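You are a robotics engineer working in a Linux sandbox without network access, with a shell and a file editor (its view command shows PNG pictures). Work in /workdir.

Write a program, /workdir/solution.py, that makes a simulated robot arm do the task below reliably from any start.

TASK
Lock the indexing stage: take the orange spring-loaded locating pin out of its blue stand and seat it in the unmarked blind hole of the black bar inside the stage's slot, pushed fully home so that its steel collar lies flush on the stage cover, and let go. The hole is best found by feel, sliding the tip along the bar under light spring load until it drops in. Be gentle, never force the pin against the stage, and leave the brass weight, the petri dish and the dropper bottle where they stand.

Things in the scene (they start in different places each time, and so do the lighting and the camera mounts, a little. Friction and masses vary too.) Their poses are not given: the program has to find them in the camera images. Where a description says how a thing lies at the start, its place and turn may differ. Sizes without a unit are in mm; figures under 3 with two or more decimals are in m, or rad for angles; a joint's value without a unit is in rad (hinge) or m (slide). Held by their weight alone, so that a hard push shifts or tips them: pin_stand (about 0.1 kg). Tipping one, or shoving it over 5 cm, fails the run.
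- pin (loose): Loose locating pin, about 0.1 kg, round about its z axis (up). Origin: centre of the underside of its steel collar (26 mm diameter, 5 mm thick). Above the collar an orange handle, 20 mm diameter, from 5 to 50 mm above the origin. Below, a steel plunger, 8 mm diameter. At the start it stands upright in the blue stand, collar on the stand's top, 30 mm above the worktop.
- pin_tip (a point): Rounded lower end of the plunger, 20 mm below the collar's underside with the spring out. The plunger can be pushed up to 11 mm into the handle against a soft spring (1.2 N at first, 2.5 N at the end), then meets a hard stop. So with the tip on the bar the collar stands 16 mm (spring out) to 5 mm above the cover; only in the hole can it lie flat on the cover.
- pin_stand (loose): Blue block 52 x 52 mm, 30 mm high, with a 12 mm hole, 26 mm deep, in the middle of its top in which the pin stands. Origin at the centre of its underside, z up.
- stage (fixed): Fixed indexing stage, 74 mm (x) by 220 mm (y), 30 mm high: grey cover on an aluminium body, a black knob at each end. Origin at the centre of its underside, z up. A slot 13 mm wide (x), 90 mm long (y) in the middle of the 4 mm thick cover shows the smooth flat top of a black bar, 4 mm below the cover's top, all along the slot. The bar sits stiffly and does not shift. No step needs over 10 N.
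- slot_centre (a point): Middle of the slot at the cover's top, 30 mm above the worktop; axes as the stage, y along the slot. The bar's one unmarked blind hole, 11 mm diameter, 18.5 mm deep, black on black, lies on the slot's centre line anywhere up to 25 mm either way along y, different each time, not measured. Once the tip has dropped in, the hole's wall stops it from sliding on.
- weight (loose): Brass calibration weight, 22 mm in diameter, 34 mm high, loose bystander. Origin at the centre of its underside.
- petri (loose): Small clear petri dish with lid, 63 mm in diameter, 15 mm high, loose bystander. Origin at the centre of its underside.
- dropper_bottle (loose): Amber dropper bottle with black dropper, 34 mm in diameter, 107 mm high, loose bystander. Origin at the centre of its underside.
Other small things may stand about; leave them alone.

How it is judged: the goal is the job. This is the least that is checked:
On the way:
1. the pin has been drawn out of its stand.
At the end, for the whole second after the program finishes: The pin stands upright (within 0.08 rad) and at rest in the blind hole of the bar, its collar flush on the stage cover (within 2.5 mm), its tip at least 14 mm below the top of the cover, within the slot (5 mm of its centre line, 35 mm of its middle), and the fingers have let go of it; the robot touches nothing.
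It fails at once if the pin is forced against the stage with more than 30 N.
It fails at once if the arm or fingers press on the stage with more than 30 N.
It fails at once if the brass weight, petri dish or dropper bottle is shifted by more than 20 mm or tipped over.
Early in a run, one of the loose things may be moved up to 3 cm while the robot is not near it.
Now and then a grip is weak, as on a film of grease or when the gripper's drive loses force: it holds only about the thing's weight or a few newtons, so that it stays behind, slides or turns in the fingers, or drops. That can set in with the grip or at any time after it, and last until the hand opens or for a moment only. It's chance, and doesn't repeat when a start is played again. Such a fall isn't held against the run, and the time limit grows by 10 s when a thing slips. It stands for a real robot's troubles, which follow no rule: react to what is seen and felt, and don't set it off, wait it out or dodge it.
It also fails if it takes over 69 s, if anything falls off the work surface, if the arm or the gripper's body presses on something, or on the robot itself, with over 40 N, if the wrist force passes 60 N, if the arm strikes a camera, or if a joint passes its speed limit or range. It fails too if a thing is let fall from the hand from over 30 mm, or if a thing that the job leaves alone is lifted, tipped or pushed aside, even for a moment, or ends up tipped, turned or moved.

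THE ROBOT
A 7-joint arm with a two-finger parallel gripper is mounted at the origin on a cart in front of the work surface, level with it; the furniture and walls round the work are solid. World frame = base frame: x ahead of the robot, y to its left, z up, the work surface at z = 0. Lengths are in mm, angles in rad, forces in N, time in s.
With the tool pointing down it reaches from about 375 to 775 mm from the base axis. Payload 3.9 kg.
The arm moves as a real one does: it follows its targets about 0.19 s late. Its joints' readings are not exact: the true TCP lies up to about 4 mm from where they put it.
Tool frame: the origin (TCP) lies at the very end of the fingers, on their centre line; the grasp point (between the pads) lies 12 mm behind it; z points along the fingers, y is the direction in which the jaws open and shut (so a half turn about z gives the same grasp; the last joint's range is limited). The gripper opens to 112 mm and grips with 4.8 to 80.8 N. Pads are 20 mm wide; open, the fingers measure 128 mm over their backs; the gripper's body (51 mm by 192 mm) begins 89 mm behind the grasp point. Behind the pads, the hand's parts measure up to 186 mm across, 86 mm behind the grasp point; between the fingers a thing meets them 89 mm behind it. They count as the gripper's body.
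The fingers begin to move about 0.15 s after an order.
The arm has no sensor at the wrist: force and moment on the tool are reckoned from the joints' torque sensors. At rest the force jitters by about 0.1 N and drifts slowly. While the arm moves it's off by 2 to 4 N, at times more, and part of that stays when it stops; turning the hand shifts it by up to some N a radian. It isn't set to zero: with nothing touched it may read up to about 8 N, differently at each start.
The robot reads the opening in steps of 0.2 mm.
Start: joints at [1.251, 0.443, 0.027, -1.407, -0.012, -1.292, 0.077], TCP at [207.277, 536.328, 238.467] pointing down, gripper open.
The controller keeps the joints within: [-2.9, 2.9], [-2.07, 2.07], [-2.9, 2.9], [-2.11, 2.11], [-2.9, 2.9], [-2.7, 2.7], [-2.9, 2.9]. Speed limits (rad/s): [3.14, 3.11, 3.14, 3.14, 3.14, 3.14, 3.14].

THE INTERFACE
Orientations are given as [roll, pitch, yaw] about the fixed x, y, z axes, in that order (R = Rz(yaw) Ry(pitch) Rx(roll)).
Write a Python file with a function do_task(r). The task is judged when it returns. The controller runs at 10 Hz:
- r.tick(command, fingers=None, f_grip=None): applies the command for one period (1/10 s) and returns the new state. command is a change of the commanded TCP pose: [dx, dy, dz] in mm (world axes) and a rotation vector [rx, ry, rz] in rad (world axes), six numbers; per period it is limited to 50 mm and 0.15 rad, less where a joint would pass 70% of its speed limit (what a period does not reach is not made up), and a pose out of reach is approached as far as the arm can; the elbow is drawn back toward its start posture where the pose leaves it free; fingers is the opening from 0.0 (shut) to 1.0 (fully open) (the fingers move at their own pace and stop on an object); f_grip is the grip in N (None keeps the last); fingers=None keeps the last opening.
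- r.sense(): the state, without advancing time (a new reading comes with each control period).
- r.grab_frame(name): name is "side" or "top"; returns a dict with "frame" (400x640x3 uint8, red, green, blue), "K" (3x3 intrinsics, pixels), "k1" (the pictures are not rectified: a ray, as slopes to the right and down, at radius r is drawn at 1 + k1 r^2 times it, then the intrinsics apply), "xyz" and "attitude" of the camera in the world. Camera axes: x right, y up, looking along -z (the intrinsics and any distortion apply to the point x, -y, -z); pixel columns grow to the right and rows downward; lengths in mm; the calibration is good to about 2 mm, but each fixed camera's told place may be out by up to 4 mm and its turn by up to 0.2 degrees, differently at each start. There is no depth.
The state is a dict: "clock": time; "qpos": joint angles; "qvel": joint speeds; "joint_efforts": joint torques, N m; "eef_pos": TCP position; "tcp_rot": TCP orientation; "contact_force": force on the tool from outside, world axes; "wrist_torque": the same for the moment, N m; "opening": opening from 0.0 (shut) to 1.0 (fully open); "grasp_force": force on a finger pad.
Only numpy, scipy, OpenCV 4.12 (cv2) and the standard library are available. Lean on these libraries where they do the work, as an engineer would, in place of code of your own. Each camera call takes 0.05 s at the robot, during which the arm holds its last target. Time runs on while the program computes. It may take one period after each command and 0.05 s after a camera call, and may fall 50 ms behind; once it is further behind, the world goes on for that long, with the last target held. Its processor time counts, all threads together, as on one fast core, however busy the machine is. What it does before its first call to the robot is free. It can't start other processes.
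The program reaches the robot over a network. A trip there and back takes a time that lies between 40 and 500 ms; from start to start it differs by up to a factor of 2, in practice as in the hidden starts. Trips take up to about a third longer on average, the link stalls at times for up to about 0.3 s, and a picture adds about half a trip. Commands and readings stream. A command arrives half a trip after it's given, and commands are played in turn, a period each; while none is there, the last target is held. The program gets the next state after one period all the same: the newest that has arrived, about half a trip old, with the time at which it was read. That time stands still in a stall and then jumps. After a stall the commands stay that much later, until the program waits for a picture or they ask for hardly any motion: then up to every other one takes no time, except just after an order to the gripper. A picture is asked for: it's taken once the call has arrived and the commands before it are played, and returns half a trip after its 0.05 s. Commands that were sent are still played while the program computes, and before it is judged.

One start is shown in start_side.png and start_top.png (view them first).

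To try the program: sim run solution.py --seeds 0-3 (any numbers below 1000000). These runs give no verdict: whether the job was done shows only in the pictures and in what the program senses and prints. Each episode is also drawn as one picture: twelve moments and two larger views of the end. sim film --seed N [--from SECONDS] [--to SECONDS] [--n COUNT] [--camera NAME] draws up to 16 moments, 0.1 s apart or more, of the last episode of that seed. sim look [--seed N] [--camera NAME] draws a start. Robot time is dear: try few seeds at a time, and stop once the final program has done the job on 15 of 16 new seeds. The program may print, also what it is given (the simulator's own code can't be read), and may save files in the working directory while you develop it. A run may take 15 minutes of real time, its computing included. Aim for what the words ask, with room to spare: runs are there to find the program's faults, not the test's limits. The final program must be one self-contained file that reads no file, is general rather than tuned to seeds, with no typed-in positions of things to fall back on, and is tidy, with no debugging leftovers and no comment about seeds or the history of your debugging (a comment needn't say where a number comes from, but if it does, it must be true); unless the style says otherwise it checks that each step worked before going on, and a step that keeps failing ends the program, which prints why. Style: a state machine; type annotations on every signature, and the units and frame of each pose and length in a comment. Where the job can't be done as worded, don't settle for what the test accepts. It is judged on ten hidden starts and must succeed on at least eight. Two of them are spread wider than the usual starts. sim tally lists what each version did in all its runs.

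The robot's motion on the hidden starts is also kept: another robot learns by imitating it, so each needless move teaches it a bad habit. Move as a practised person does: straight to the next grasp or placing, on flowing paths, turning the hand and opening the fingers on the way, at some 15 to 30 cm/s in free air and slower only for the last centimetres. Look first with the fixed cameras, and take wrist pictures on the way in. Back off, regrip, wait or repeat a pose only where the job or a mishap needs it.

View /workdir/start_side.png

View /workdir/start_top.png

```bash
cd /workdir; ls -la; sim --help; sim run --help; sim look --help; sim film --help; nproc; python3 -V
```

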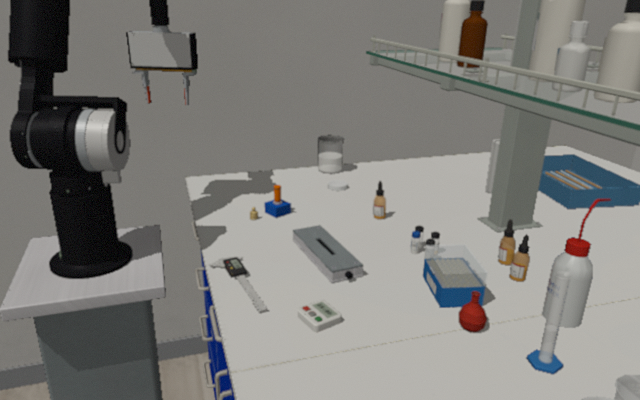

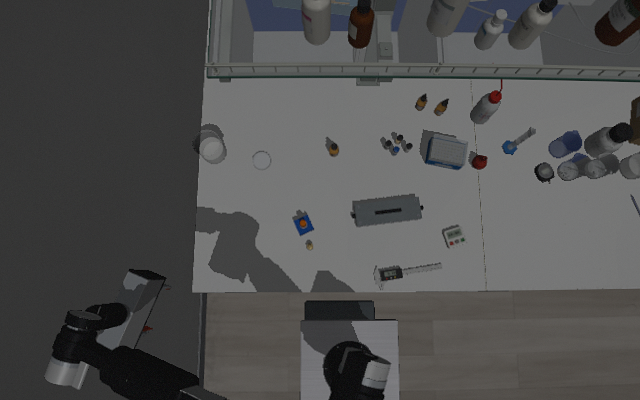

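```text
total 680
drwxr-xr-x  3 agent agent   4096 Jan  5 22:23 .
drwxr-xr-x 23 root  root    4096 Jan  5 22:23 ..
drwxr-xr-x  2 agent agent   4096 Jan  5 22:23 pics
-rw-r--r--  1 agent agent 355356 Jan  1  1970 start_side.png
-rw-r--r--  1 agent agent 327286 Jan  1  1970 start_top.png
usage: sim [-h] {run,look,film,tally} ...

positional arguments:
  {run,look,film,tally}

options:
  -h, --help            show this help message and exit
usage: sim run [-h] [--seeds SEEDS] [--film] program

positional arguments:
  program

options:
  -h, --help     show this help message and exit
  --seeds SEEDS
  --film
usage: sim look [-h] [--seed SEED] [--camera CAMERA]

options:
  -h, --help       show this help message and exit
  --seed SEED
  --camera CAMERA
usage: sim film [-h] [--seed SEED] [--from START] [--to STOP] [--n N]
                [--camera CAMERA]

options:
  -h, --help       show this help message and exit
  --seed SEED
  --from START
  --to STOP
  --n N
  --camera CAMERA
4
Python 3.13.15
```

```bash
cd /workdir; mkdir -p data; cat > cap.py <<'E'
import pickle, time, os, numpy as np
def do_task(r):
    s=r.sense()
    fr=[{n:r.grab_frame(n) for n in ("side","top")} for _ in range(2)]
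    s2=r.sense()
    print(s, s2["clock"])
    for n in fr[0]: print(n,{k:v for k,v in fr[0][n].items() if k!="frame"})
    name="data/c_%d.pkl"%int(abs(fr[0]["top"]["xyz"][0])*1000)
    print(name)
    pickle.dump(fr,open(name,"wb"))
E
time sim run cap.py --seeds 0-7; ls data pics; sim look --seed 1
```

```text
seed 0: ran (2.1 s)
  peaks (forces smoothed over 0.04 s; joint_speed as a share of its limit): {'wrist_N': 0.02, 'joint_speed': 0.0}
  printed:
    {'clock': 0.0, 'qpos': array([ 1.2508811 ,  0.44351317,  0.02752072, -1.40801923, -0.01210045,
           -1.29164699,  0.07703575]), 'qvel': array([-0.00335352, -0.00125504, -0.00255196, -0.00033693,  0.00132161,
            0.00523572,  0.00080488]), 'joint_efforts': array([  0.76846805, -42.4424212 ,  -0.98186817,  13.08088076,
            -0.32965222,  -0.58106526,  -0.0924929 ]), 'eef_pos': array([207.08556789, 536.01142252, 237.83813543]), 'tcp_rot': array([-3.14152139e+00,  1.42958385e-03,  1.20205557e+00]), 'contact_force': array([ 1.84273916,  1.50369579, -2.38868166]), 'wrist_torque': array([ 0.18483249, -0.40714715, -0.11443844]), 'grasp_force': 0.0, 'opening': 1.0000089206066012} 0.7583
    side {'K': array([[521.25617177,   0.        , 313.1287058 ],
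           [  0.        , 521.25617177, 202.07537366],
           [  0.        ,   0.        ,   1.        ]]), 'k1': 0.039923821500606804, 'xyz': array([  125.37807875, -1142.15866099,   550.6850413 ]), 'attitude': array([ 1.20205501,  0.02032443, -0.32677337])}
    top {'K': array([[401.22959496,   0.        , 324.78553549],
           [  0.        , 401.22959496, 204.08250951],
           [  0.        ,   0.        ,   1.        ]]), 'k1': -0.05047128148622267, 'xyz': array([ 297.53820142,  106.39894894, 1342.2129112 ]), 'attitude': array([ 0.18875912, -0.00253021, -1.56679222])}
    data/c_297538.pkl
seed 1: ran (1.9 s)
  peaks (forces smoothed over 0.04 s; joint_speed as a share of its limit): {'wrist_N': 0.02, 'joint_speed': 0.0}
  printed:
    {'clock': 0.0, 'qpos': array([ 1.25090403,  0.44353419,  0.02748873, -1.40804206, -0.01209397,
           -1.29158632,  0.07699041]), 'qvel': array([-2.87815666e-03, -4.77753281e-05,  3.65014444e-03,  2.47532168e-03,
            1.72967352e-03,  2.76818460e-03,  1.73621499e-03]), 'joint_efforts': array([  0.52768762, -41.02116903,  -0.86995994,  14.08112228,
            -0.74128362,   0.52690841,  -0.10924873]), 'eef_pos': array([207.08918966, 536.01814524, 237.81870716]), 'tcp_rot': array([-3.14152687e+00,  1.41266437e-03,  1.20209341e+00]), 'contact_force': array([-0.3391367 , -2.88661806, -0.65515998]), 'wrist_torque': array([-0.11387221,  0.03524899, -0.12570027]), 'grasp_force': 0.0, 'opening': 1.0000089206066012} 0.5667
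    side {'K': array([[521.25617177,   0.        , 313.1287058 ],
           [  0.        , 521.25617177, 202.07537366],
           [  0.        ,   0.        ,   1.        ]]), 'k1': 0.039923821500606804, 'xyz': array([  142.90458677, -1136.95915755,   573.64725437]), 'attitude': array([ 1.17029093,  0.00946736, -0.31293286])}
    top {'K': array([[401.22959496,   0.        , 324.78553549],
           [  0.        , 401.22959496, 204.08250951],
           [  0.        ,   0.        ,   1.        ]]), 'k1': -0.05047128148622267, 'xyz': array([ 299.78798451,   94.95338574, 1339.31714819]), 'attitude': array([ 0.16417748, -0.0048942 , -1.58993788])}
    data/c_299787.pkl
seed 2: ran (1.87 s)
  peaks (forces smoothed over 0.04 s; joint_speed as a share of its limit): {'wrist_N': 0.02, 'joint_speed': 0.0}
  printed:
    {'clock': 0.0, 'qpos': array([ 1.25093491,  0.44353497,  0.02750349, -1.40802137, -0.01211893,
           -1.29156792,  0.0770057 ]), 'qvel': array([ 0.00192371,  0.00124925,  0.00208843, -0.00270686,  0.00132837,
            0.00110948,  0.00073135]), 'joint_efforts': array([-1.23856525e-01, -4.24070232e+01, -1.78354601e+00,  1.38476413e+01,
           -1.01458834e+00, -4.64450908e-02, -2.17805867e-03]), 'eef_pos': array([207.07844389, 536.04142875, 237.82638042]), 'tcp_rot': array([-3.14154157e+00,  1.37293199e-03,  1.20212896e+00]), 'contact_force': array([-0.15599773,  0.09472619, -2.43661118]), 'wrist_torque': array([ 0.08320462,  0.16341339, -0.00145214]), 'grasp_force': 0.0, 'opening': 1.0000089206066012} 0.55
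    side {'K': array([[521.25617177,   0.        , 313.1287058 ],
           [  0.        , 521.25617177, 202.07537366],
           [  0.        ,   0.        ,   1.        ]]), 'k1': 0.039923821500606804, 'xyz': array([  147.43035642, -1143.24390556,   568.38059098]), 'attitude': array([ 1.2045291 ,  0.01746046, -0.31413039])}
    top {'K': array([[401.22959496,   0.        , 324.78553549],
           [  0.        , 401.22959496, 204.08250951],
           [  0.        ,   0.        ,   1.        ]]), 'k1': -0.05047128148622267, 'xyz': array([ 284.30662266,   88.38528162, 1365.95162067]), 'attitude': array([ 0.18286903,  0.00761832, -1.5994824 ])}
    data/c_284306.pkl
seed 3: ran (1.96 s)
  peaks (forces smoothed over 0.04 s; joint_speed as a share of its limit): {'wrist_N': 0.02, 'joint_speed': 0.0}
  printed:
    {'clock': 0.0, 'qpos': array([ 1.25091266,  0.44353085,  0.02748058, -1.40802397, -0.0120631 ,
           -1.29159841,  0.07701293]), 'qvel': array([ 0.00022685,  0.00189083, -0.00050123, -0.00194997, -0.00024657,
           -0.0016773 ,  0.00030742]), 'joint_efforts': array([ 4.37436176e-01, -3.99371737e+01, -1.13567693e+00,  1.17556998e+01,
           -4.28654334e-01, -3.27516939e-01,  5.86017782e-03]), 'eef_pos': array([207.07966922, 536.02440658, 237.82634215]), 'tcp_rot': array([-3.14150026e+00,  1.40545549e-03,  1.20206343e+00]), 'contact_force': array([1.15153792, 0.95812376, 1.98801099]), 'wrist_torque': array([ 0.12681241, -0.12267913, -0.02174601]), 'grasp_force': 0.0, 'opening': 1.0000089206066012} 0.625
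    side {'K': array([[521.25617177,   0.        , 313.1287058 ],
           [  0.        , 521.25617177, 202.07537366],
           [  0.        ,   0.        ,   1.        ]]), 'k1': 0.039923821500606804, 'xyz': array([  125.03672214, -1146.59367728,   564.7278121 ]), 'attitude': array([ 1.188216  , -0.02711066, -0.31116162])}
    top {'K': array([[401.22959496,   0.        , 324.78553549],
           [  0.        , 401.22959496, 204.08250951],
           [  0.        ,   0.        ,   1.        ]]), 'k1': -0.05047128148622267, 'xyz': array([ 299.78965248,   87.83465113, 1361.29044325]), 'attitude': array([ 0.1711664 ,  0.00603074, -1.58320382])}
    data/c_299789.pkl
seed 4: ran (1.92 s)
  peaks (forces smoothed over 0.04 s; joint_speed as a share of its limit): {'wrist_N': 0.02, 'joint_speed': 0.0}
  printed:
    {'clock': 0.0, 'qpos': array([ 1.25090944,  0.44353515,  0.02749701, -1.40800558, -0.01208919,
           -1.29159997,  0.07696316]), 'qvel': array([-0.00104263, -0.0013523 , -0.00135212,  0.00042974,  0.00100021,
           -0.00035053,  0.00029899]), 'joint_efforts': array([ -1.64452557, -41.36191023,  -2.8319824 ,  14.14431658,
            -1.83863176,   0.65699238,  -0.24784952]), 'eef_pos': array([207.08438887, 536.03311226, 237.83112376]), 'tcp_rot': array([-3.14151711e+00,  1.39138743e-03,  1.20213181e+00]), 'contact_force': array([-3.95775482, -1.20682015, -0.69374442]), 'wrist_torque': array([-0.1355388 ,  0.60480229, -0.2308853 ]), 'grasp_force': 0.0, 'opening': 1.0000089206066012} 0.5833
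    side {'K': array([[521.25617177,   0.        , 313.1287058 ],
           [  0.        , 521.25617177, 202.07537366],
           [  0.        ,   0.        ,   1.        ]]), 'k1': 0.039923821500606804, 'xyz': array([  132.01412701, -1135.00015585,   574.15352613]), 'attitude': array([ 1.19109313, -0.021419  , -0.31906493])}
    top {'K': array([[401.22959496,   0.        , 324.78553549],
           [  0.        , 401.22959496, 204.08250951],
           [  0.        ,   0.        ,   1.        ]]), 'k1': -0.05047128148622267, 'xyz': array([ 301.56791652,   93.45048497, 1336.7890178 ]), 'attitude': array([ 0.19065003, -0.00335841, -1.60197392])}
    data/c_301567.pkl
seed 5: ran (1.99 s)
  peaks (forces smoothed over 0.04 s; joint_speed as a share of its limit): {'wrist_N': 0.02, 'joint_speed': 0.0}
  printed:
    {'clock': 0.0, 'qpos': array([ 1.25091439,  0.44351083,  0.02749105, -1.40805895, -0.01208483,
           -1.29162879,  0.07695621]), 'qvel': array([-0.0016972 , -0.00279032,  0.00112883, -0.00038761,  0.00118634,
           -0.00379935, -0.00158578]), 'joint_efforts': array([ -0.23679012, -41.53554543,  -1.58006869,  13.97433869,
            -0.62693212,   0.61852455,   0.29284017]), 'eef_pos': array([207.07321535, 536.00084713, 237.82534908]), 'tcp_rot': array([-3.14152044e+00,  1.44924769e-03,  1.20213774e+00]), 'contact_force': array([-0.50371369, -1.46017203, -0.59205965]), 'wrist_torque': array([-0.42090892,  0.0392235 ,  0.26872944]), 'grasp_force': 0.0, 'opening': 1.0000089206066012} 0.65
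    side {'K': array([[521.25617177,   0.        , 313.1287058 ],
           [  0.        , 521.25617177, 202.07537366],
           [  0.        ,   0.        ,   1.        ]]), 'k1': 0.039923821500606804, 'xyz': array([  154.96073539, -1146.95709931,   558.41771499]), 'attitude': array([ 1.19936568,  0.01933447, -0.29532296])}
    top {'K': array([[401.22959496,   0.        , 324.78553549],
           [  0.        , 401.22959496, 204.08250951],
           [  0.        ,   0.        ,   1.        ]]), 'k1': -0.05047128148622267, 'xyz': array([ 275.35871159,   93.99738523, 1366.20958868]), 'attitude': array([ 1.95540432e-01, -4.89387559e-04, -1.58905110e+00])}
    data/c_275358.pkl
seed 6: ran (2.06 s)
  peaks (forces smoothed over 0.04 s; joint_speed as a share of its limit): {'wrist_N': 0.02, 'joint_speed': 0.0}
  printed:
    {'clock': 0.0, 'qpos': array([ 1.25087904,  0.44350707,  0.02749022, -1.40803381, -0.01212655,
           -1.29157188,  0.07699589]), 'qvel': array([ 0.00011157, -0.00160679, -0.00089708,  0.0006702 ,  0.00041507,
           -0.00054914,  0.00060684]), 'joint_efforts': array([ -0.75714135, -41.01690816,  -2.33488388,  11.95825923,
            -0.81069827,  -0.71424163,   0.24850583]), 'eef_pos': array([207.11546244, 536.02004796, 237.83871039]), 'tcp_rot': array([-3.14155441e+00,  1.36057521e-03,  1.20207315e+00]), 'contact_force': array([0.05659087, 2.64787558, 0.12626089]), 'wrist_torque': array([ 0.37353841, -0.01815074,  0.24583855]), 'grasp_force': 0.0, 'opening': 1.0000089206066012} 0.7167
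    side {'K': array([[521.25617177,   0.        , 313.1287058 ],
           [  0.        , 521.25617177, 202.07537366],
           [  0.        ,   0.        ,   1.        ]]), 'k1': 0.039923821500606804, 'xyz': array([  129.04664936, -1149.09607648,   573.32938954]), 'attitude': array([ 1.18975547, -0.0048743 , -0.3105329 ])}
    top {'K': array([[401.22959496,   0.        , 324.78553549],
           [  0.        , 401.22959496, 204.08250951],
           [  0.        ,   0.        ,   1.        ]]), 'k1': -0.05047128148622267, 'xyz': array([ 284.02314305,   74.77448067, 1365.67709837]), 'attitude': array([ 0.1794476 ,  0.00177131, -1.54799477])}
    data/c_284023.pkl
seed 7: ran (1.88 s)
  peaks (forces smoothed over 0.04 s; joint_speed as a share of its limit): {'wrist_N': 0.02, 'joint_speed': 0.0}
  printed:
    {'clock': 0.0, 'qpos': array([ 1.25088744,  0.44353594,  0.02748533, -1.40806776, -0.012089  ,
           -1.29162136,  0.07699469]), 'qvel': array([ 4.44194603e-05,  3.76627302e-04,  2.80800587e-03, -2.19998151e-03,
            9.51346869e-04,  1.57242684e-03, -9.18355868e-04]), 'joint_efforts': array([ 7.55887608e-01, -4.09927343e+01, -7.96901192e-01,  1.35543907e+01,
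           -4.62567803e-01,  3.47893159e-01,  1.46019852e-02]), 'eef_pos': array([207.09099155, 535.99116578, 237.80810861]), 'tcp_rot': array([-3.14152824e+00,  1.47527294e-03,  1.20206840e+00]), 'contact_force': array([ 0.68403757, -1.73837897, -0.04992632]), 'wrist_torque': array([-0.20767139, -0.07659904,  0.00274294]), 'grasp_force': 0.0, 'opening': 1.0000089206066012} 0.55
    side {'K': array([[521.25617177,   0.        , 313.1287058 ],
           [  0.        , 521.25617177, 202.07537366],
           [  0.        ,   0.        ,   1.        ]]), 'k1': 0.039923821500606804, 'xyz': array([  127.66733953, -1162.28853525,   543.7221005 ]), 'attitude': array([ 1.21382678, -0.02052961, -0.30283027])}
    top {'K': array([[401.22959496,   0.        , 324.78553549],
           [  0.        , 401.22959496, 204.08250951],
           [  0.        ,   0.        ,   1.        ]]), 'k1': -0.05047128148622267, 'xyz': array([ 301.61076964,  104.93599796, 1335.52049142]), 'attitude': array([ 0.17062946, -0.02478614, -1.58723198])}
    data/c_301610.pkl
8 run
data:
c_275358.pkl
c_284023.pkl
c_284306.pkl
c_297538.pkl
c_299787.pkl
c_299789.pkl
c_301567.pkl
c_301610.pkl

pics:
picture: /workdir/pics/look_1.png

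real	0m13.630s
user	0m0.027s
sys	0m0.000s
```

```bash
cd /workdir; i=0; for n in 297538 299787 284306 299789 301567 275358 284023 301610; do mv data/c_$n.pkl data/s$i.pkl; i=$((i+1)); done
cat > mont.py <<'E'
import pickle,cv2,numpy as np
T=[];S=[]
for i in range(8):
    f=pickle.load(open(f"data/s{i}.pkl","rb"))[0]
    T.append(cv2.resize(f["top"]["frame"][110:300,220:480,::-1],None,fx=3,fy=3,interpolation=cv2.INTER_CUBIC))
    S.append(cv2.resize(f["side"]["frame"][140:330,200:460,::-1],None,fx=3,fy=3,interpolation=cv2.INTER_CUBIC))
for n,L in (("T",T),("S",S)):
    L=L+[L[0]*0]
    cv2.imwrite(f"pics/m{n}.png",np.vstack([np.hstack(L[i:i+3]) for i in (0,3,6)]))
E
python3 mont.py
```

View /workdir/pics/mT.png

View /workdir/pics/mS.png

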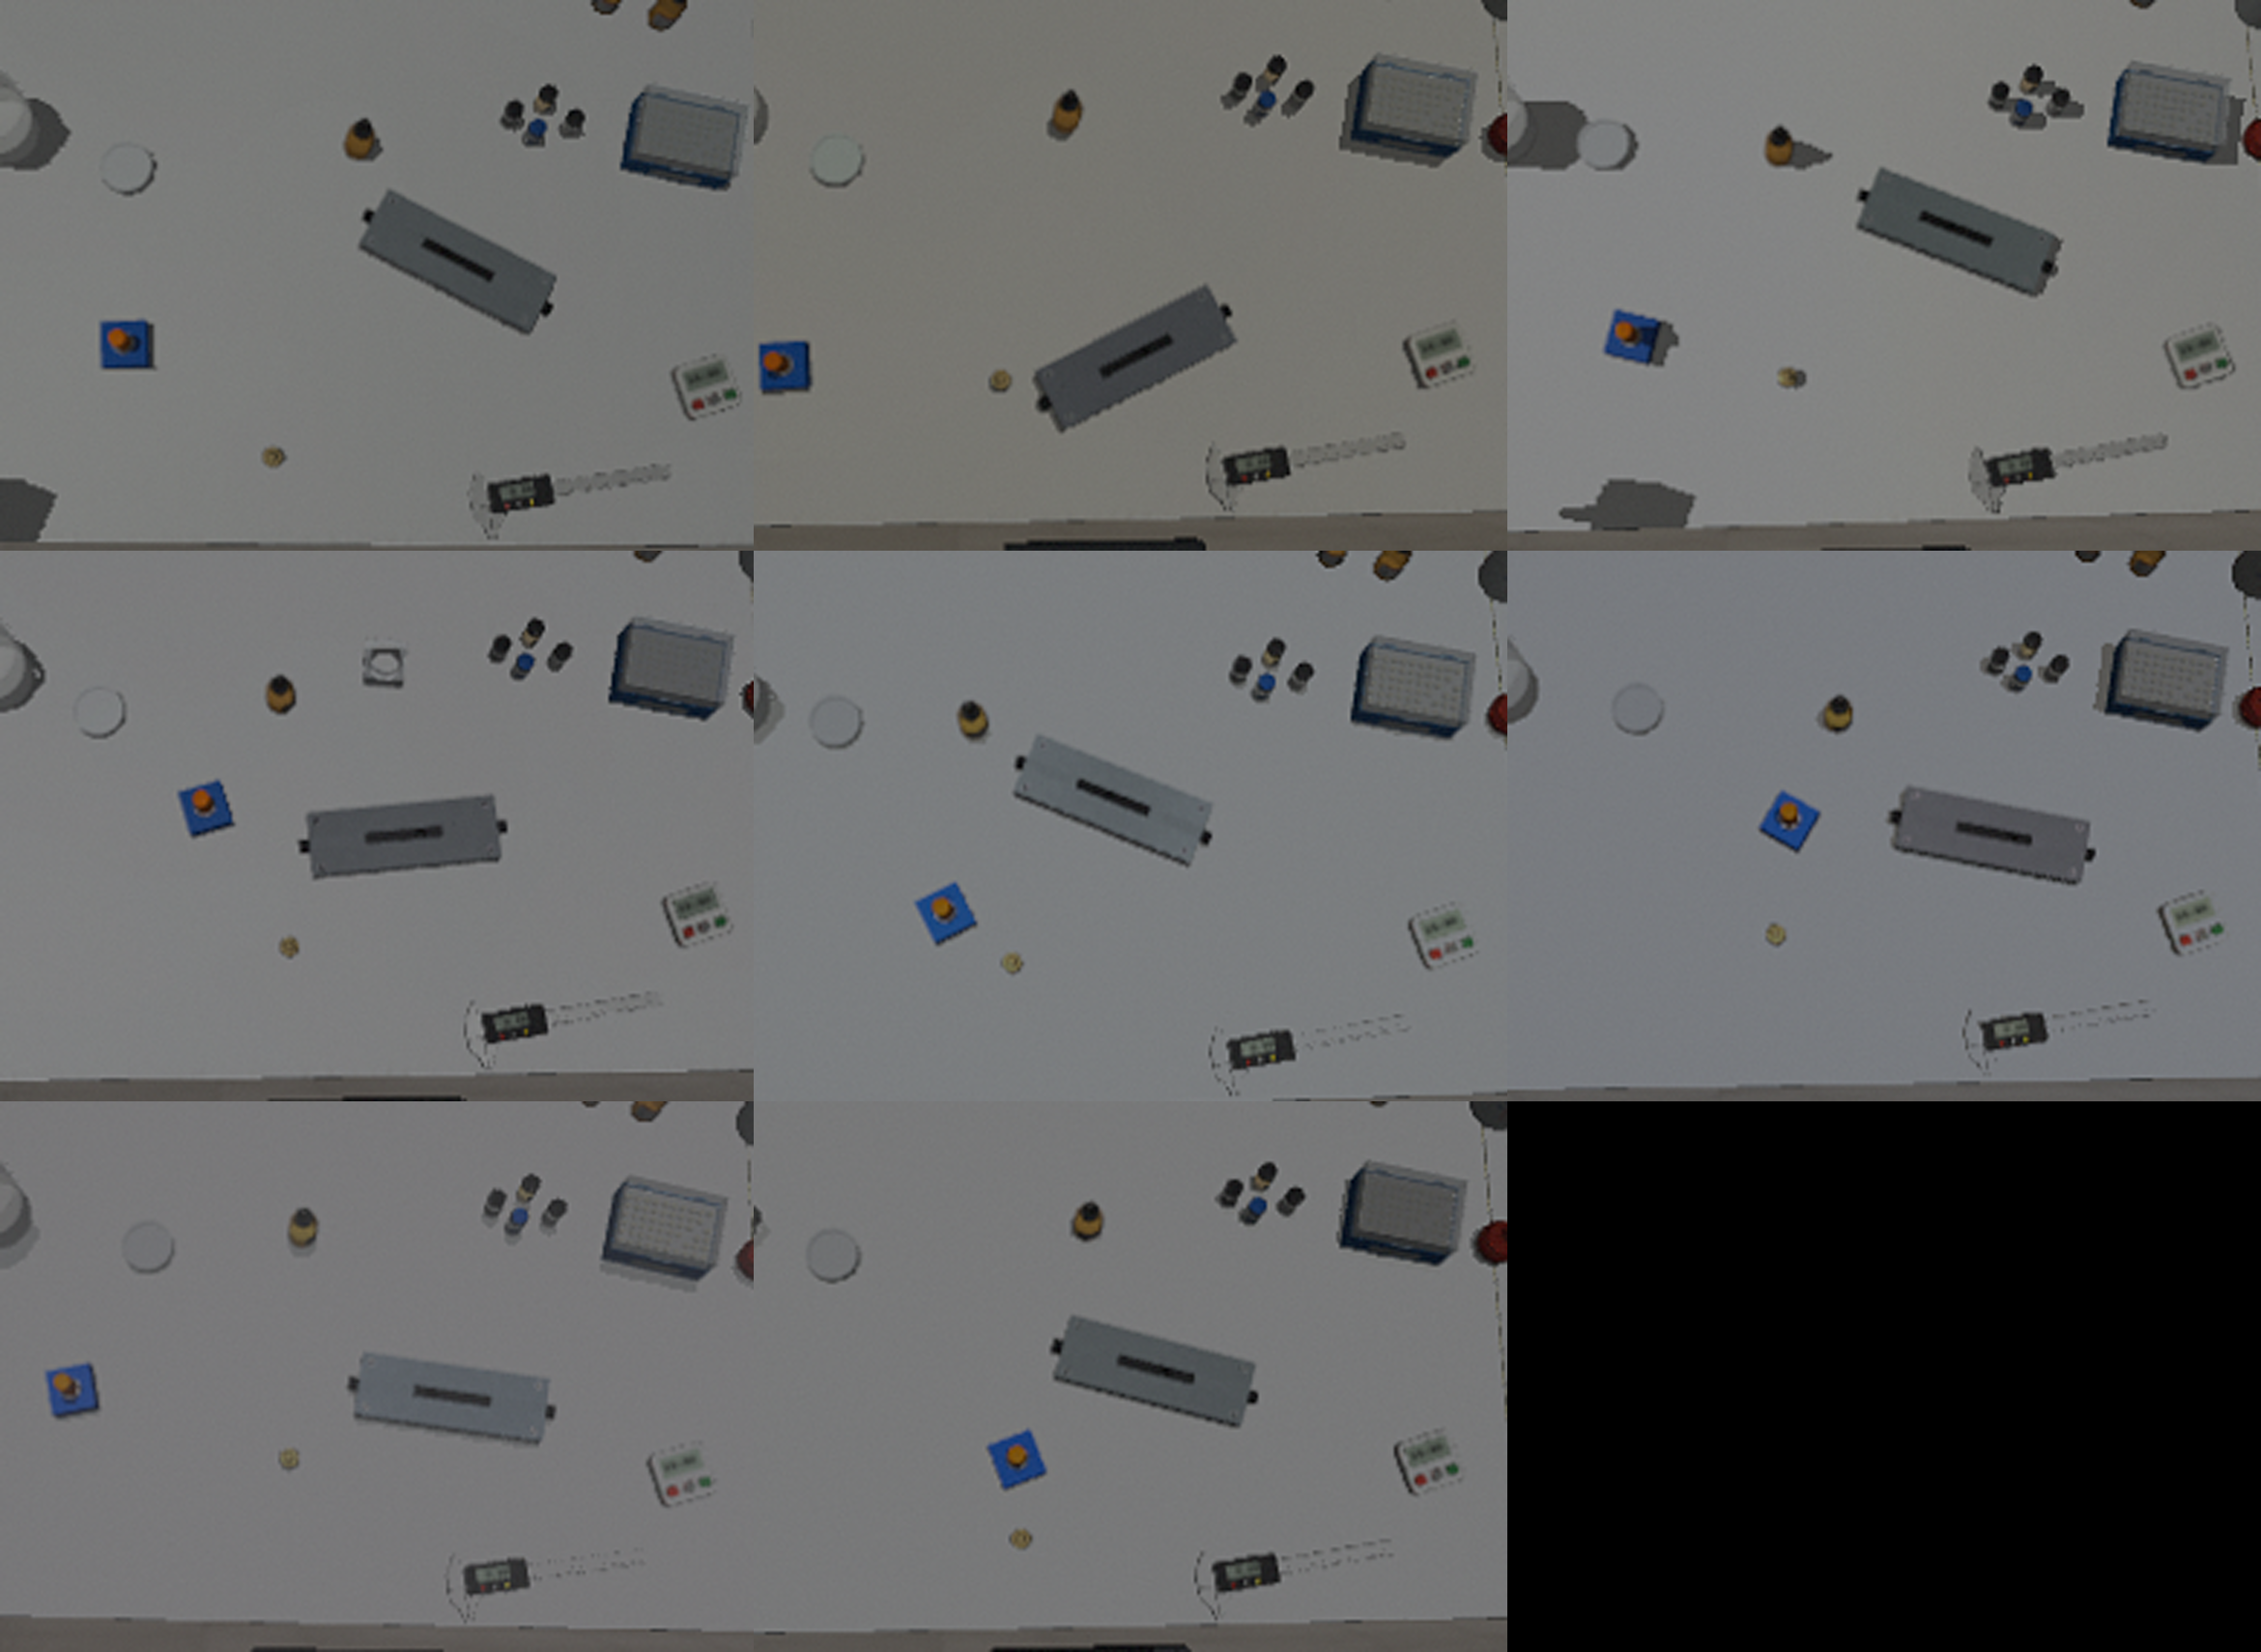

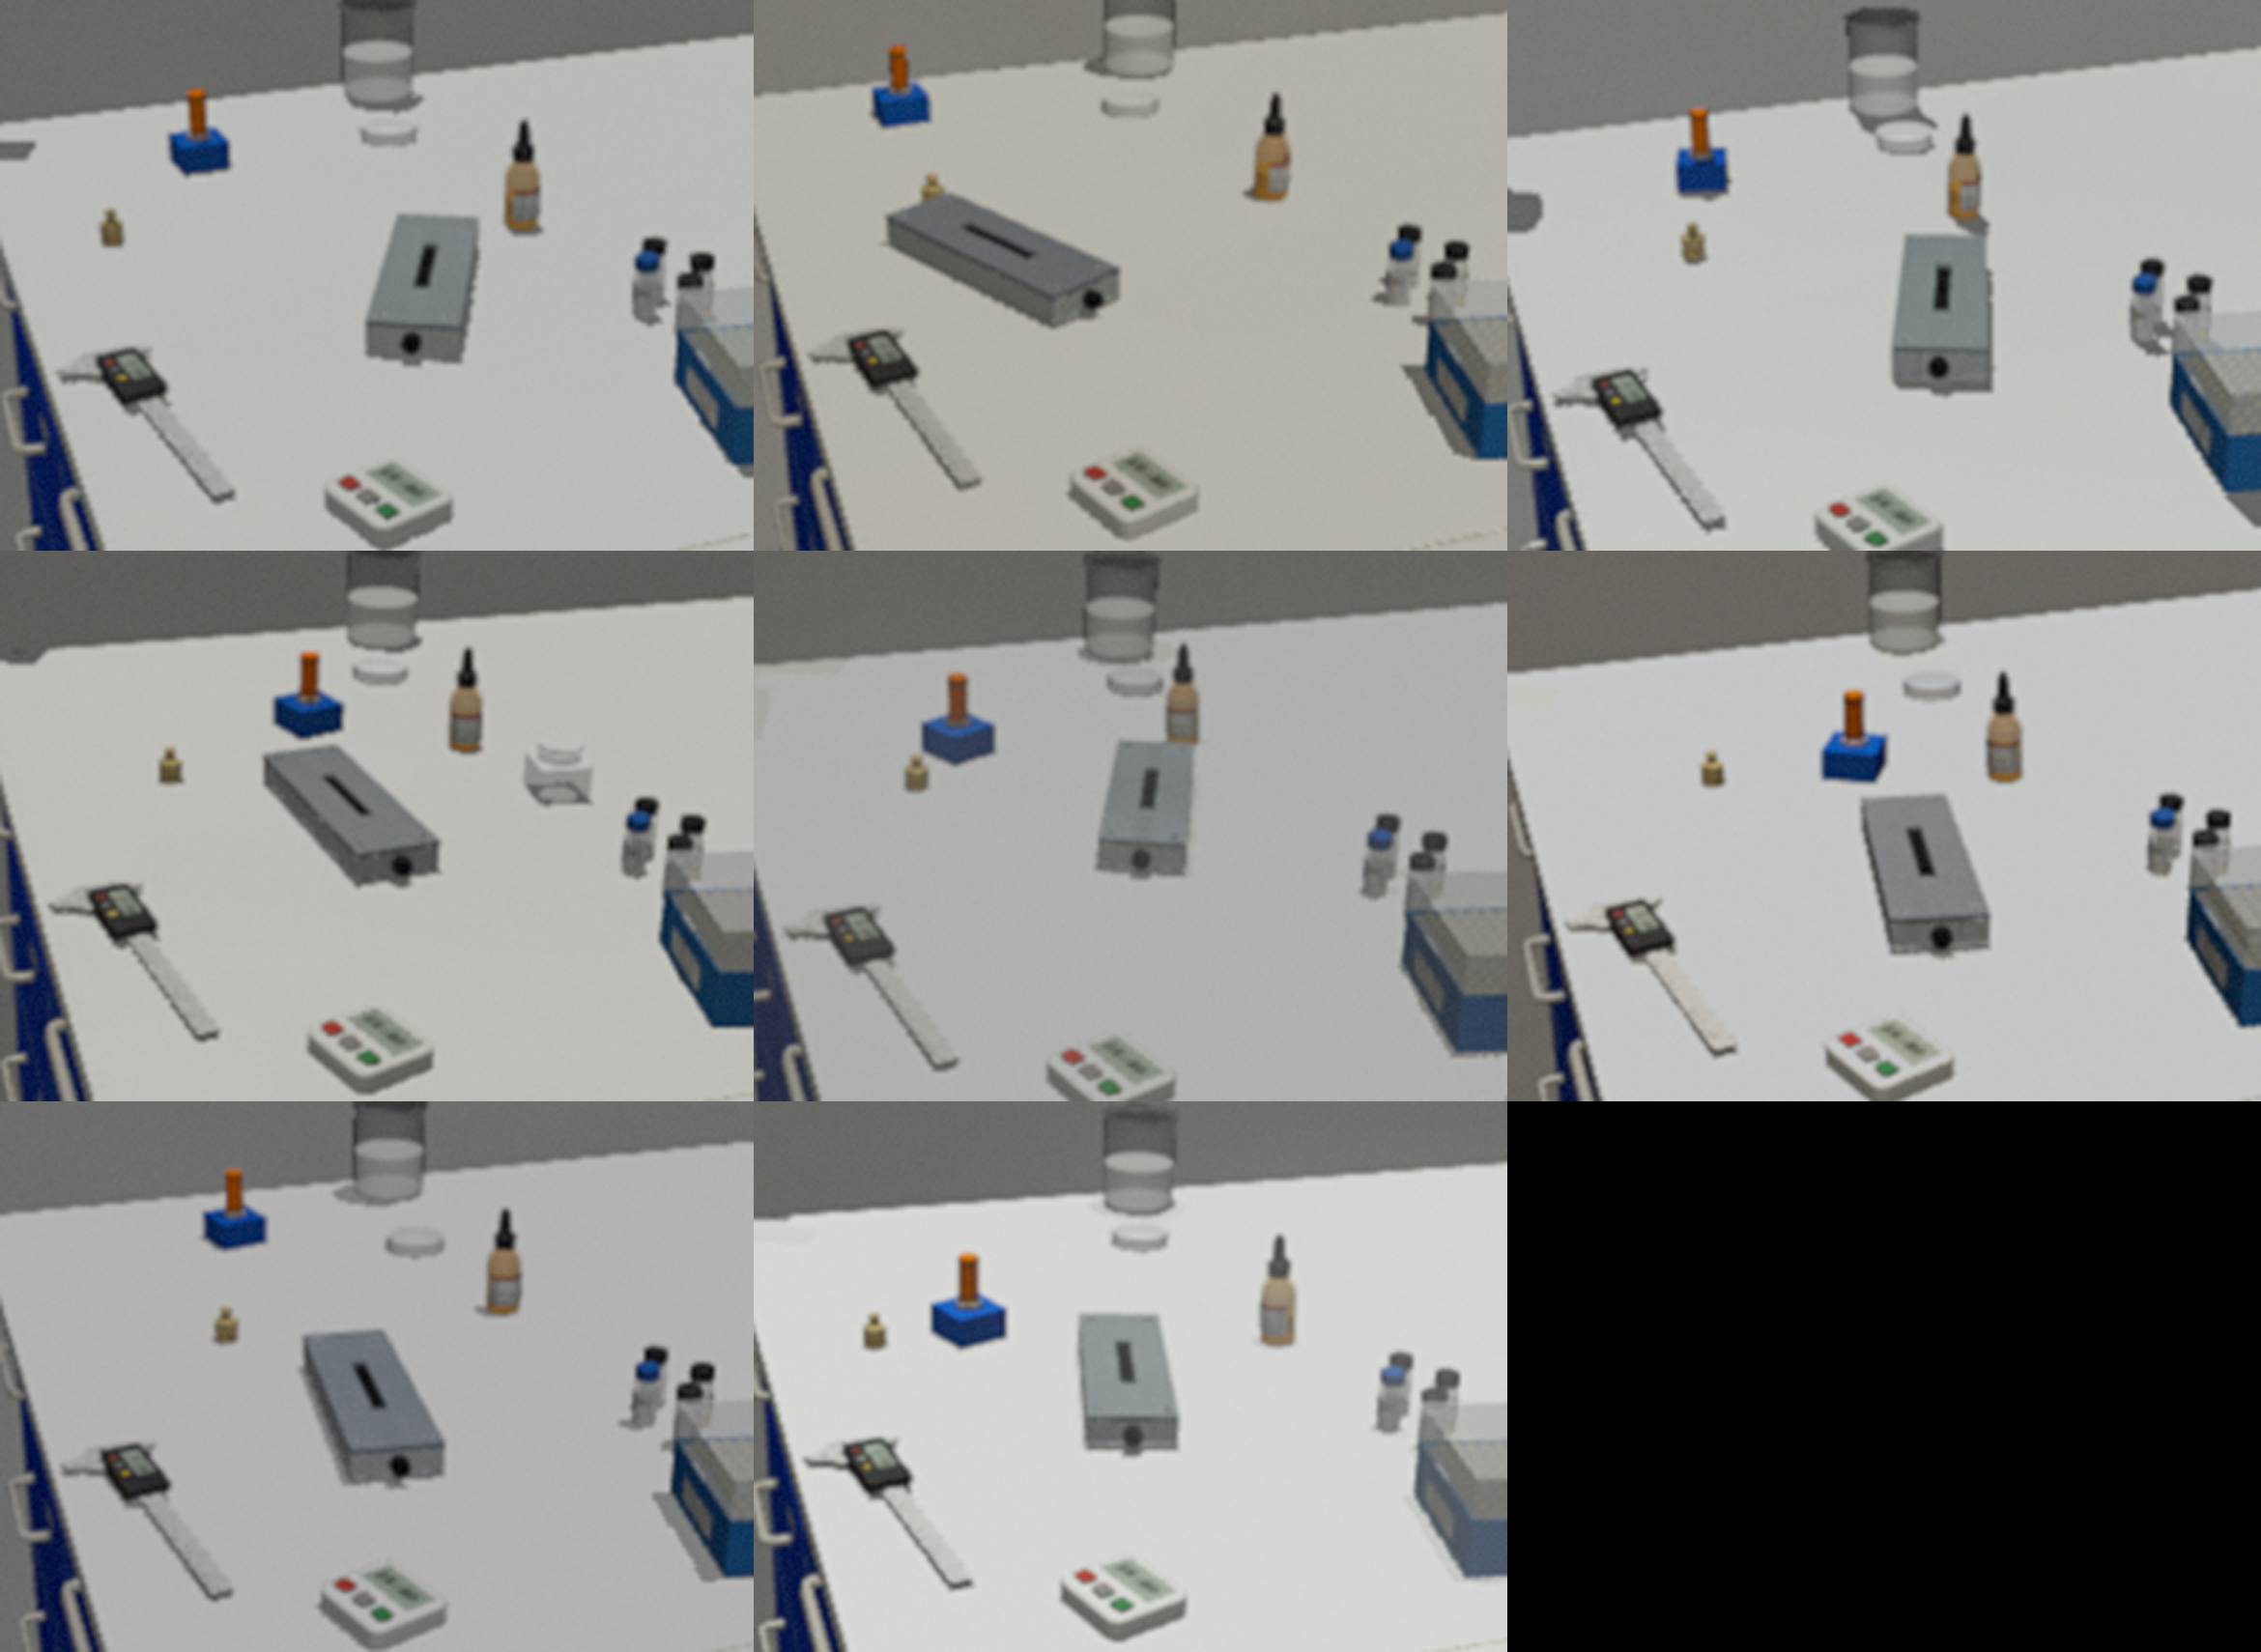

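```bash
cd /workdir; cat > lib0.py <<'E'
import numpy as np, cv2
from scipy.spatial.transform import Rotation as Rot
class View:
    def __init__(s,d):
        s.img=d["frame"]; s.K=np.array(d["K"]); s.dist=np.array([d["k1"],0,0,0.]); s.c=np.array(d["xyz"],float)
        s.R=Rot.from_euler("xyz",d["attitude"]).as_matrix()@np.diag([1,-1,-1.])
    def project(s,p):
        q=(np.asarray(p,float)-s.c)@s.R; n=q[...,:2]/q[...,2:]
        n=n*(1+s.dist[0]*(n**2).sum(-1,keepdims=True))
        return n*s.K[[0,1],[0,1]]+s.K[:2,2]
    def rays(s,uv):
        n=cv2.undistortPoints(np.asarray(uv,float).reshape(-1,1,2),s.K,s.dist).reshape(-1,2)
        return np.c_[n,np.ones(len(n))]@s.R.T
    def plane(s,uv,z):
        d=s.rays(uv); return s.c+d*((z-s.c[2])/d[:,2:])
    def sample(s,P):
        uv=s.project(P).astype(np.float32); return cv2.remap(s.img,uv,None,cv2.INTER_LINEAR)
X,Y=np.meshgrid(np.arange(300,800,2.),np.arange(-400,450,2.),indexing="ij")
def coarse(v):
    o=v.sample(np.dstack([X,Y,X*0+30])).astype(np.float32)
    g=o.max(2); cl=cv2.morphologyEx(g,cv2.MORPH_CLOSE,cv2.getStructuringElement(cv2.MORPH_ELLIPSE,(13,13)))
    m=(g<0.72*cl).astype(np.uint8); best=[]
    for c in cv2.findContours(m,cv2.RETR_LIST,cv2.CHAIN_APPROX_NONE)[0]:
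        (u,w),(a,b),t=cv2.minAreaRect(c)
        if a<b: a,b,t=b,a,t+90
        best.append((abs(a*2-90)+2*abs(b*2-13),300+2*w,-400+2*u,(-np.radians(t)+np.pi/2)%np.pi-np.pi/2))
    best.sort()
    m=((o[...,2]-o[...,0])>0.4*o[...,2]).astype(np.uint8); bb=[]
    for c in cv2.findContours(m,cv2.RETR_EXTERNAL,cv2.CHAIN_APPROX_NONE)[0]:
        (u,w),(a,b),t=cv2.minAreaRect(c); bb.append((abs(a*2-54)+abs(b*2-54),300+2*w,-400+2*u,-np.radians(t)))
    bb.sort()
    return best,bb
E
cat > z.py <<'E'
from lib0 import *; import pickle
np.set_printoptions(precision=2,suppress=True)
rows=[]
for i in range(8):
    f=pickle.load(open(f"data/s{i}.pkl","rb")); t=View(f[0]["top"]); s=View(f[0]["side"])
    a,b=coarse(t); print(np.array(a[:2]).ravel(),np.array(b[:2]).ravel(), (f[0]["top"]["frame"].astype(float)-f[1]["top"]["frame"]).std()/1.41)
    r=[]
    for v,p,k in ((t,[*a[0][1:3],30],3),(s,[*a[0][1:3],30],1.7),(t,[*b[0][1:3],40],1.7),(s,[*b[0][1:3],40],1)):
        u,w=v.project(p).round().astype(int)
        r.append(cv2.resize(np.clip(v.img[w-20:w+20,u-20:u+20,::-1]*float(k),0,255).astype(np.uint8),None,fx=6,fy=6,interpolation=0))
    rows.append(np.hstack(r))
cv2.imwrite("pics/z.png",np.hstack([np.vstack(rows[:4]),np.vstack(rows[4:])]))
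E
python3 z.py
```

View /workdir/pics/z.png

```text
[   1.68  566.12  -72.15   -0.5    36.    311.   -136.      0.  ] [   4.    466.    308.     -1.57   41.32  707.54 -283.64   -1.19] 1.210763410684106
[   2.42  421.61   -1.19    0.45   24.    308.   -130.      0.  ] [   2.    417.21  396.29   -1.52   76.    720.   -164.     -1.57] 1.2174950376445337
[   1.48  580.87  -78.38   -0.41   45.86  307.38 -120.66    0.14] [   2.43  463.88  302.53   -0.24   47.6   664.69 -365.54   -0.2 ] 1.3112432985558882
[   2.    516.67  -21.86    0.09   28.    309.   -140.      0.  ] [   3.33  551.26  208.08   -1.29   49.15  661.46 -370.24   -0.17] 1.2470175239560057
[   1.85  583.72   17.58   -0.43   20.    306.   -134.      0.  ] [   4.25  456.6   211.8    -1.11   40.5   698.12 -283.39   -1.17] 1.2531887225612253
[   1.27  525.59 -123.91   -0.21   24.    308.   -134.      0.  ] [   0.64  545.62  115.03   -0.54   41.87  703.7  -283.47   -1.19] 1.2709254244732286
[   2.14  505.55  -89.57   -0.12   30.    309.   -139.      0.  ] [   2.17  503.25  354.6    -1.34   78.    726.   -171.     -1.57] 1.2342357669006878
[   2.02  531.41  -42.39   -0.27   32.    310.   -136.      0.  ] [   3.87  431.08  117.17   -1.23   43.57  664.41 -361.65   -0.22] 1.2845073323278378
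```

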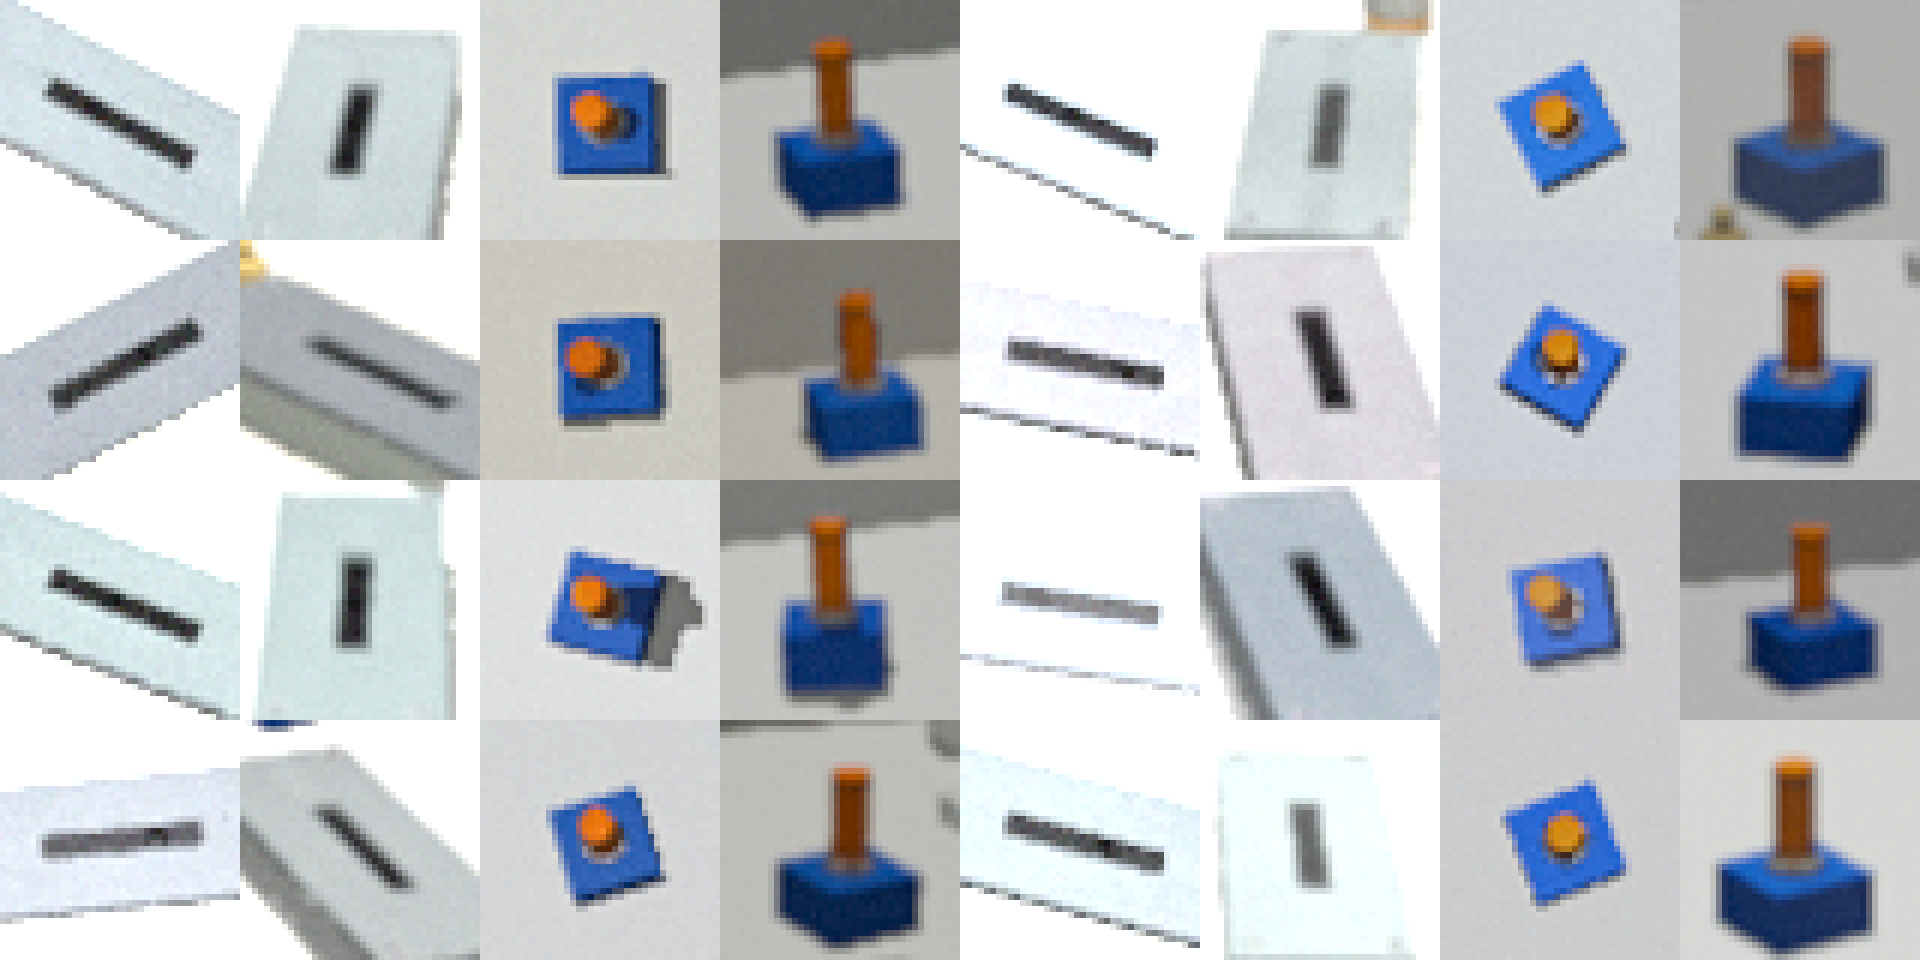

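```bash
cd /workdir; cat lib0.py > probe.py; cat >> probe.py <<'E'
import pickle
def do_task(r):
    log=[];pics=[]
    def pic(tag):
        d={n:r.grab_frame(n) for n in("side","top")}; pics.append((tag,d,r.sense())); return d
    d=pic("start"); t=View(d["top"]); a,b=coarse(t)
    s=r.sense(); cmd=np.array(s["eef_pos"]); 
    st={"s":s}
    def tick(dp,tag,**k):
        cmd[:]+=dp; st["s"]=r.tick([*dp,0,0,0],**k); log.append((tag,cmd.copy(),st["s"])); return st["s"]
    def go(p,v,tag,smooth=True,**k):
        p0=cmd.copy(); p=np.array(p,float); n=max(1,int(np.linalg.norm(p-p0)/v*10+.5))
        for i in range(1,n+1):
            u=i/n; u=u*u*(3-2*u) if smooth else u
            tick(p0+(p-p0)*u-cmd,tag,**k)
    def wait(n,tag,**k):
        for i in range(n): tick(np.zeros(3),tag,**k)
    def guard(dv,v,L,F,tag):
        f0=st["s"]["contact_force"]
        for i in range(int(L/v*10)):
            s=tick(dv*v/10,tag)
            if -(s["contact_force"]-f0)@dv>F: return True
    def orange(v,p):
        u,w=v.project(p).round().astype(int); im=v.img[w-20:w+20,u-12:u+12].astype(float)
        m=np.clip(im[...,0]-im[...,1]-20,0,40); yy,xx=np.mgrid[w-20:w+20,u-12:u+12]
        return np.array([(m*xx).sum(),(m*yy).sum()])/m.sum()
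    try:
        P=np.array(b[0][1:3]); S=np.array(a[0][1:3]); yaw=a[0][3]
        sv=View(d["side"]); ps=sv.plane(orange(sv,[*P,57]),57.5)[0]; print(P,ps)
        ex=np.array([np.cos(yaw),np.sin(yaw),0]); ey=np.array([-ex[1],ex[0],0])
        off=(ps[:2]-P)*[.5,0]; P+=off; S+=off
        go([*P,110],180,"app",fingers=.5); wait(5,"w"); pic("above")
        go([*P,44],80,"down"); wait(4,"w"); pic("around"); wait(12,"close",fingers=0,f_grip=50); pic("grasp")
        go([*P,100],80,"lift"); wait(5,"w"); pic("lift")
        Q=S+ey[:2]*32
        go([*Q,90],180,"tr"); go([*Q,70],50,"tr"); wait(6,"w"); pic("over")
        guard(np.array([0,0,-1.]),10,17,8,"desc"); wait(5,"w"); pic("on")
        guard(ex,4,9,6,"x+"); wait(5,"w"); p1=st["s"]["eef_pos"]@ex
        guard(-ex,4,16,12,"x-"); wait(5,"w"); p2=st["s"]["eef_pos"]@ex
        print(p1-S@ex[:2],p2-S@ex[:2])
        go(cmd+ex*((p1+p2)/2-cmd@ex),5,"c"); wait(5,"w")
        print(guard(-ey,8,66,8,"slide")); wait(5,"w"); pic("hit")
        go(cmd+ey*((st["s"]["eef_pos"]-cmd)@ey+2),5,"back"); wait(5,"w")
        guard(np.array([0,0,-1.]),8,16,9,"seat"); wait(5,"w"); pic("seat")
        wait(8,"open",fingers=.5); go(cmd+[0,0,70],100,"up"); pic("end")
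    finally:
        pickle.dump((log,pics,S,yaw),open("data/probe.pkl","wb"))
E
sim run probe.py --seeds 0; python3 -c "import matplotlib; print(matplotlib.__version__)"; ls pics
```

```text
seed 0: ran (33.98 s)
  peaks (forces smoothed over 0.04 s; joint_speed as a share of its limit): {'wrist_N': 18.97, 'joint_speed': 0.16}
  printed:
    [466. 308.] [464.32523717 316.45833176  57.5       ]
    2.502018527605969 -5.125054103727734
    True
seed 0 drawn, picture: /workdir/pics/film_9_0.png
1 run
film_9_0.png
look_1.png
mS.png
mT.png
z.png
Traceback (most recent call last):
  File "<string>", line 1, in <module>
    import matplotlib; print(matplotlib.__version__)
    ^^^^^^^^^^^^^^^^^
ModuleNotFoundError: No module named 'matplotlib'
```

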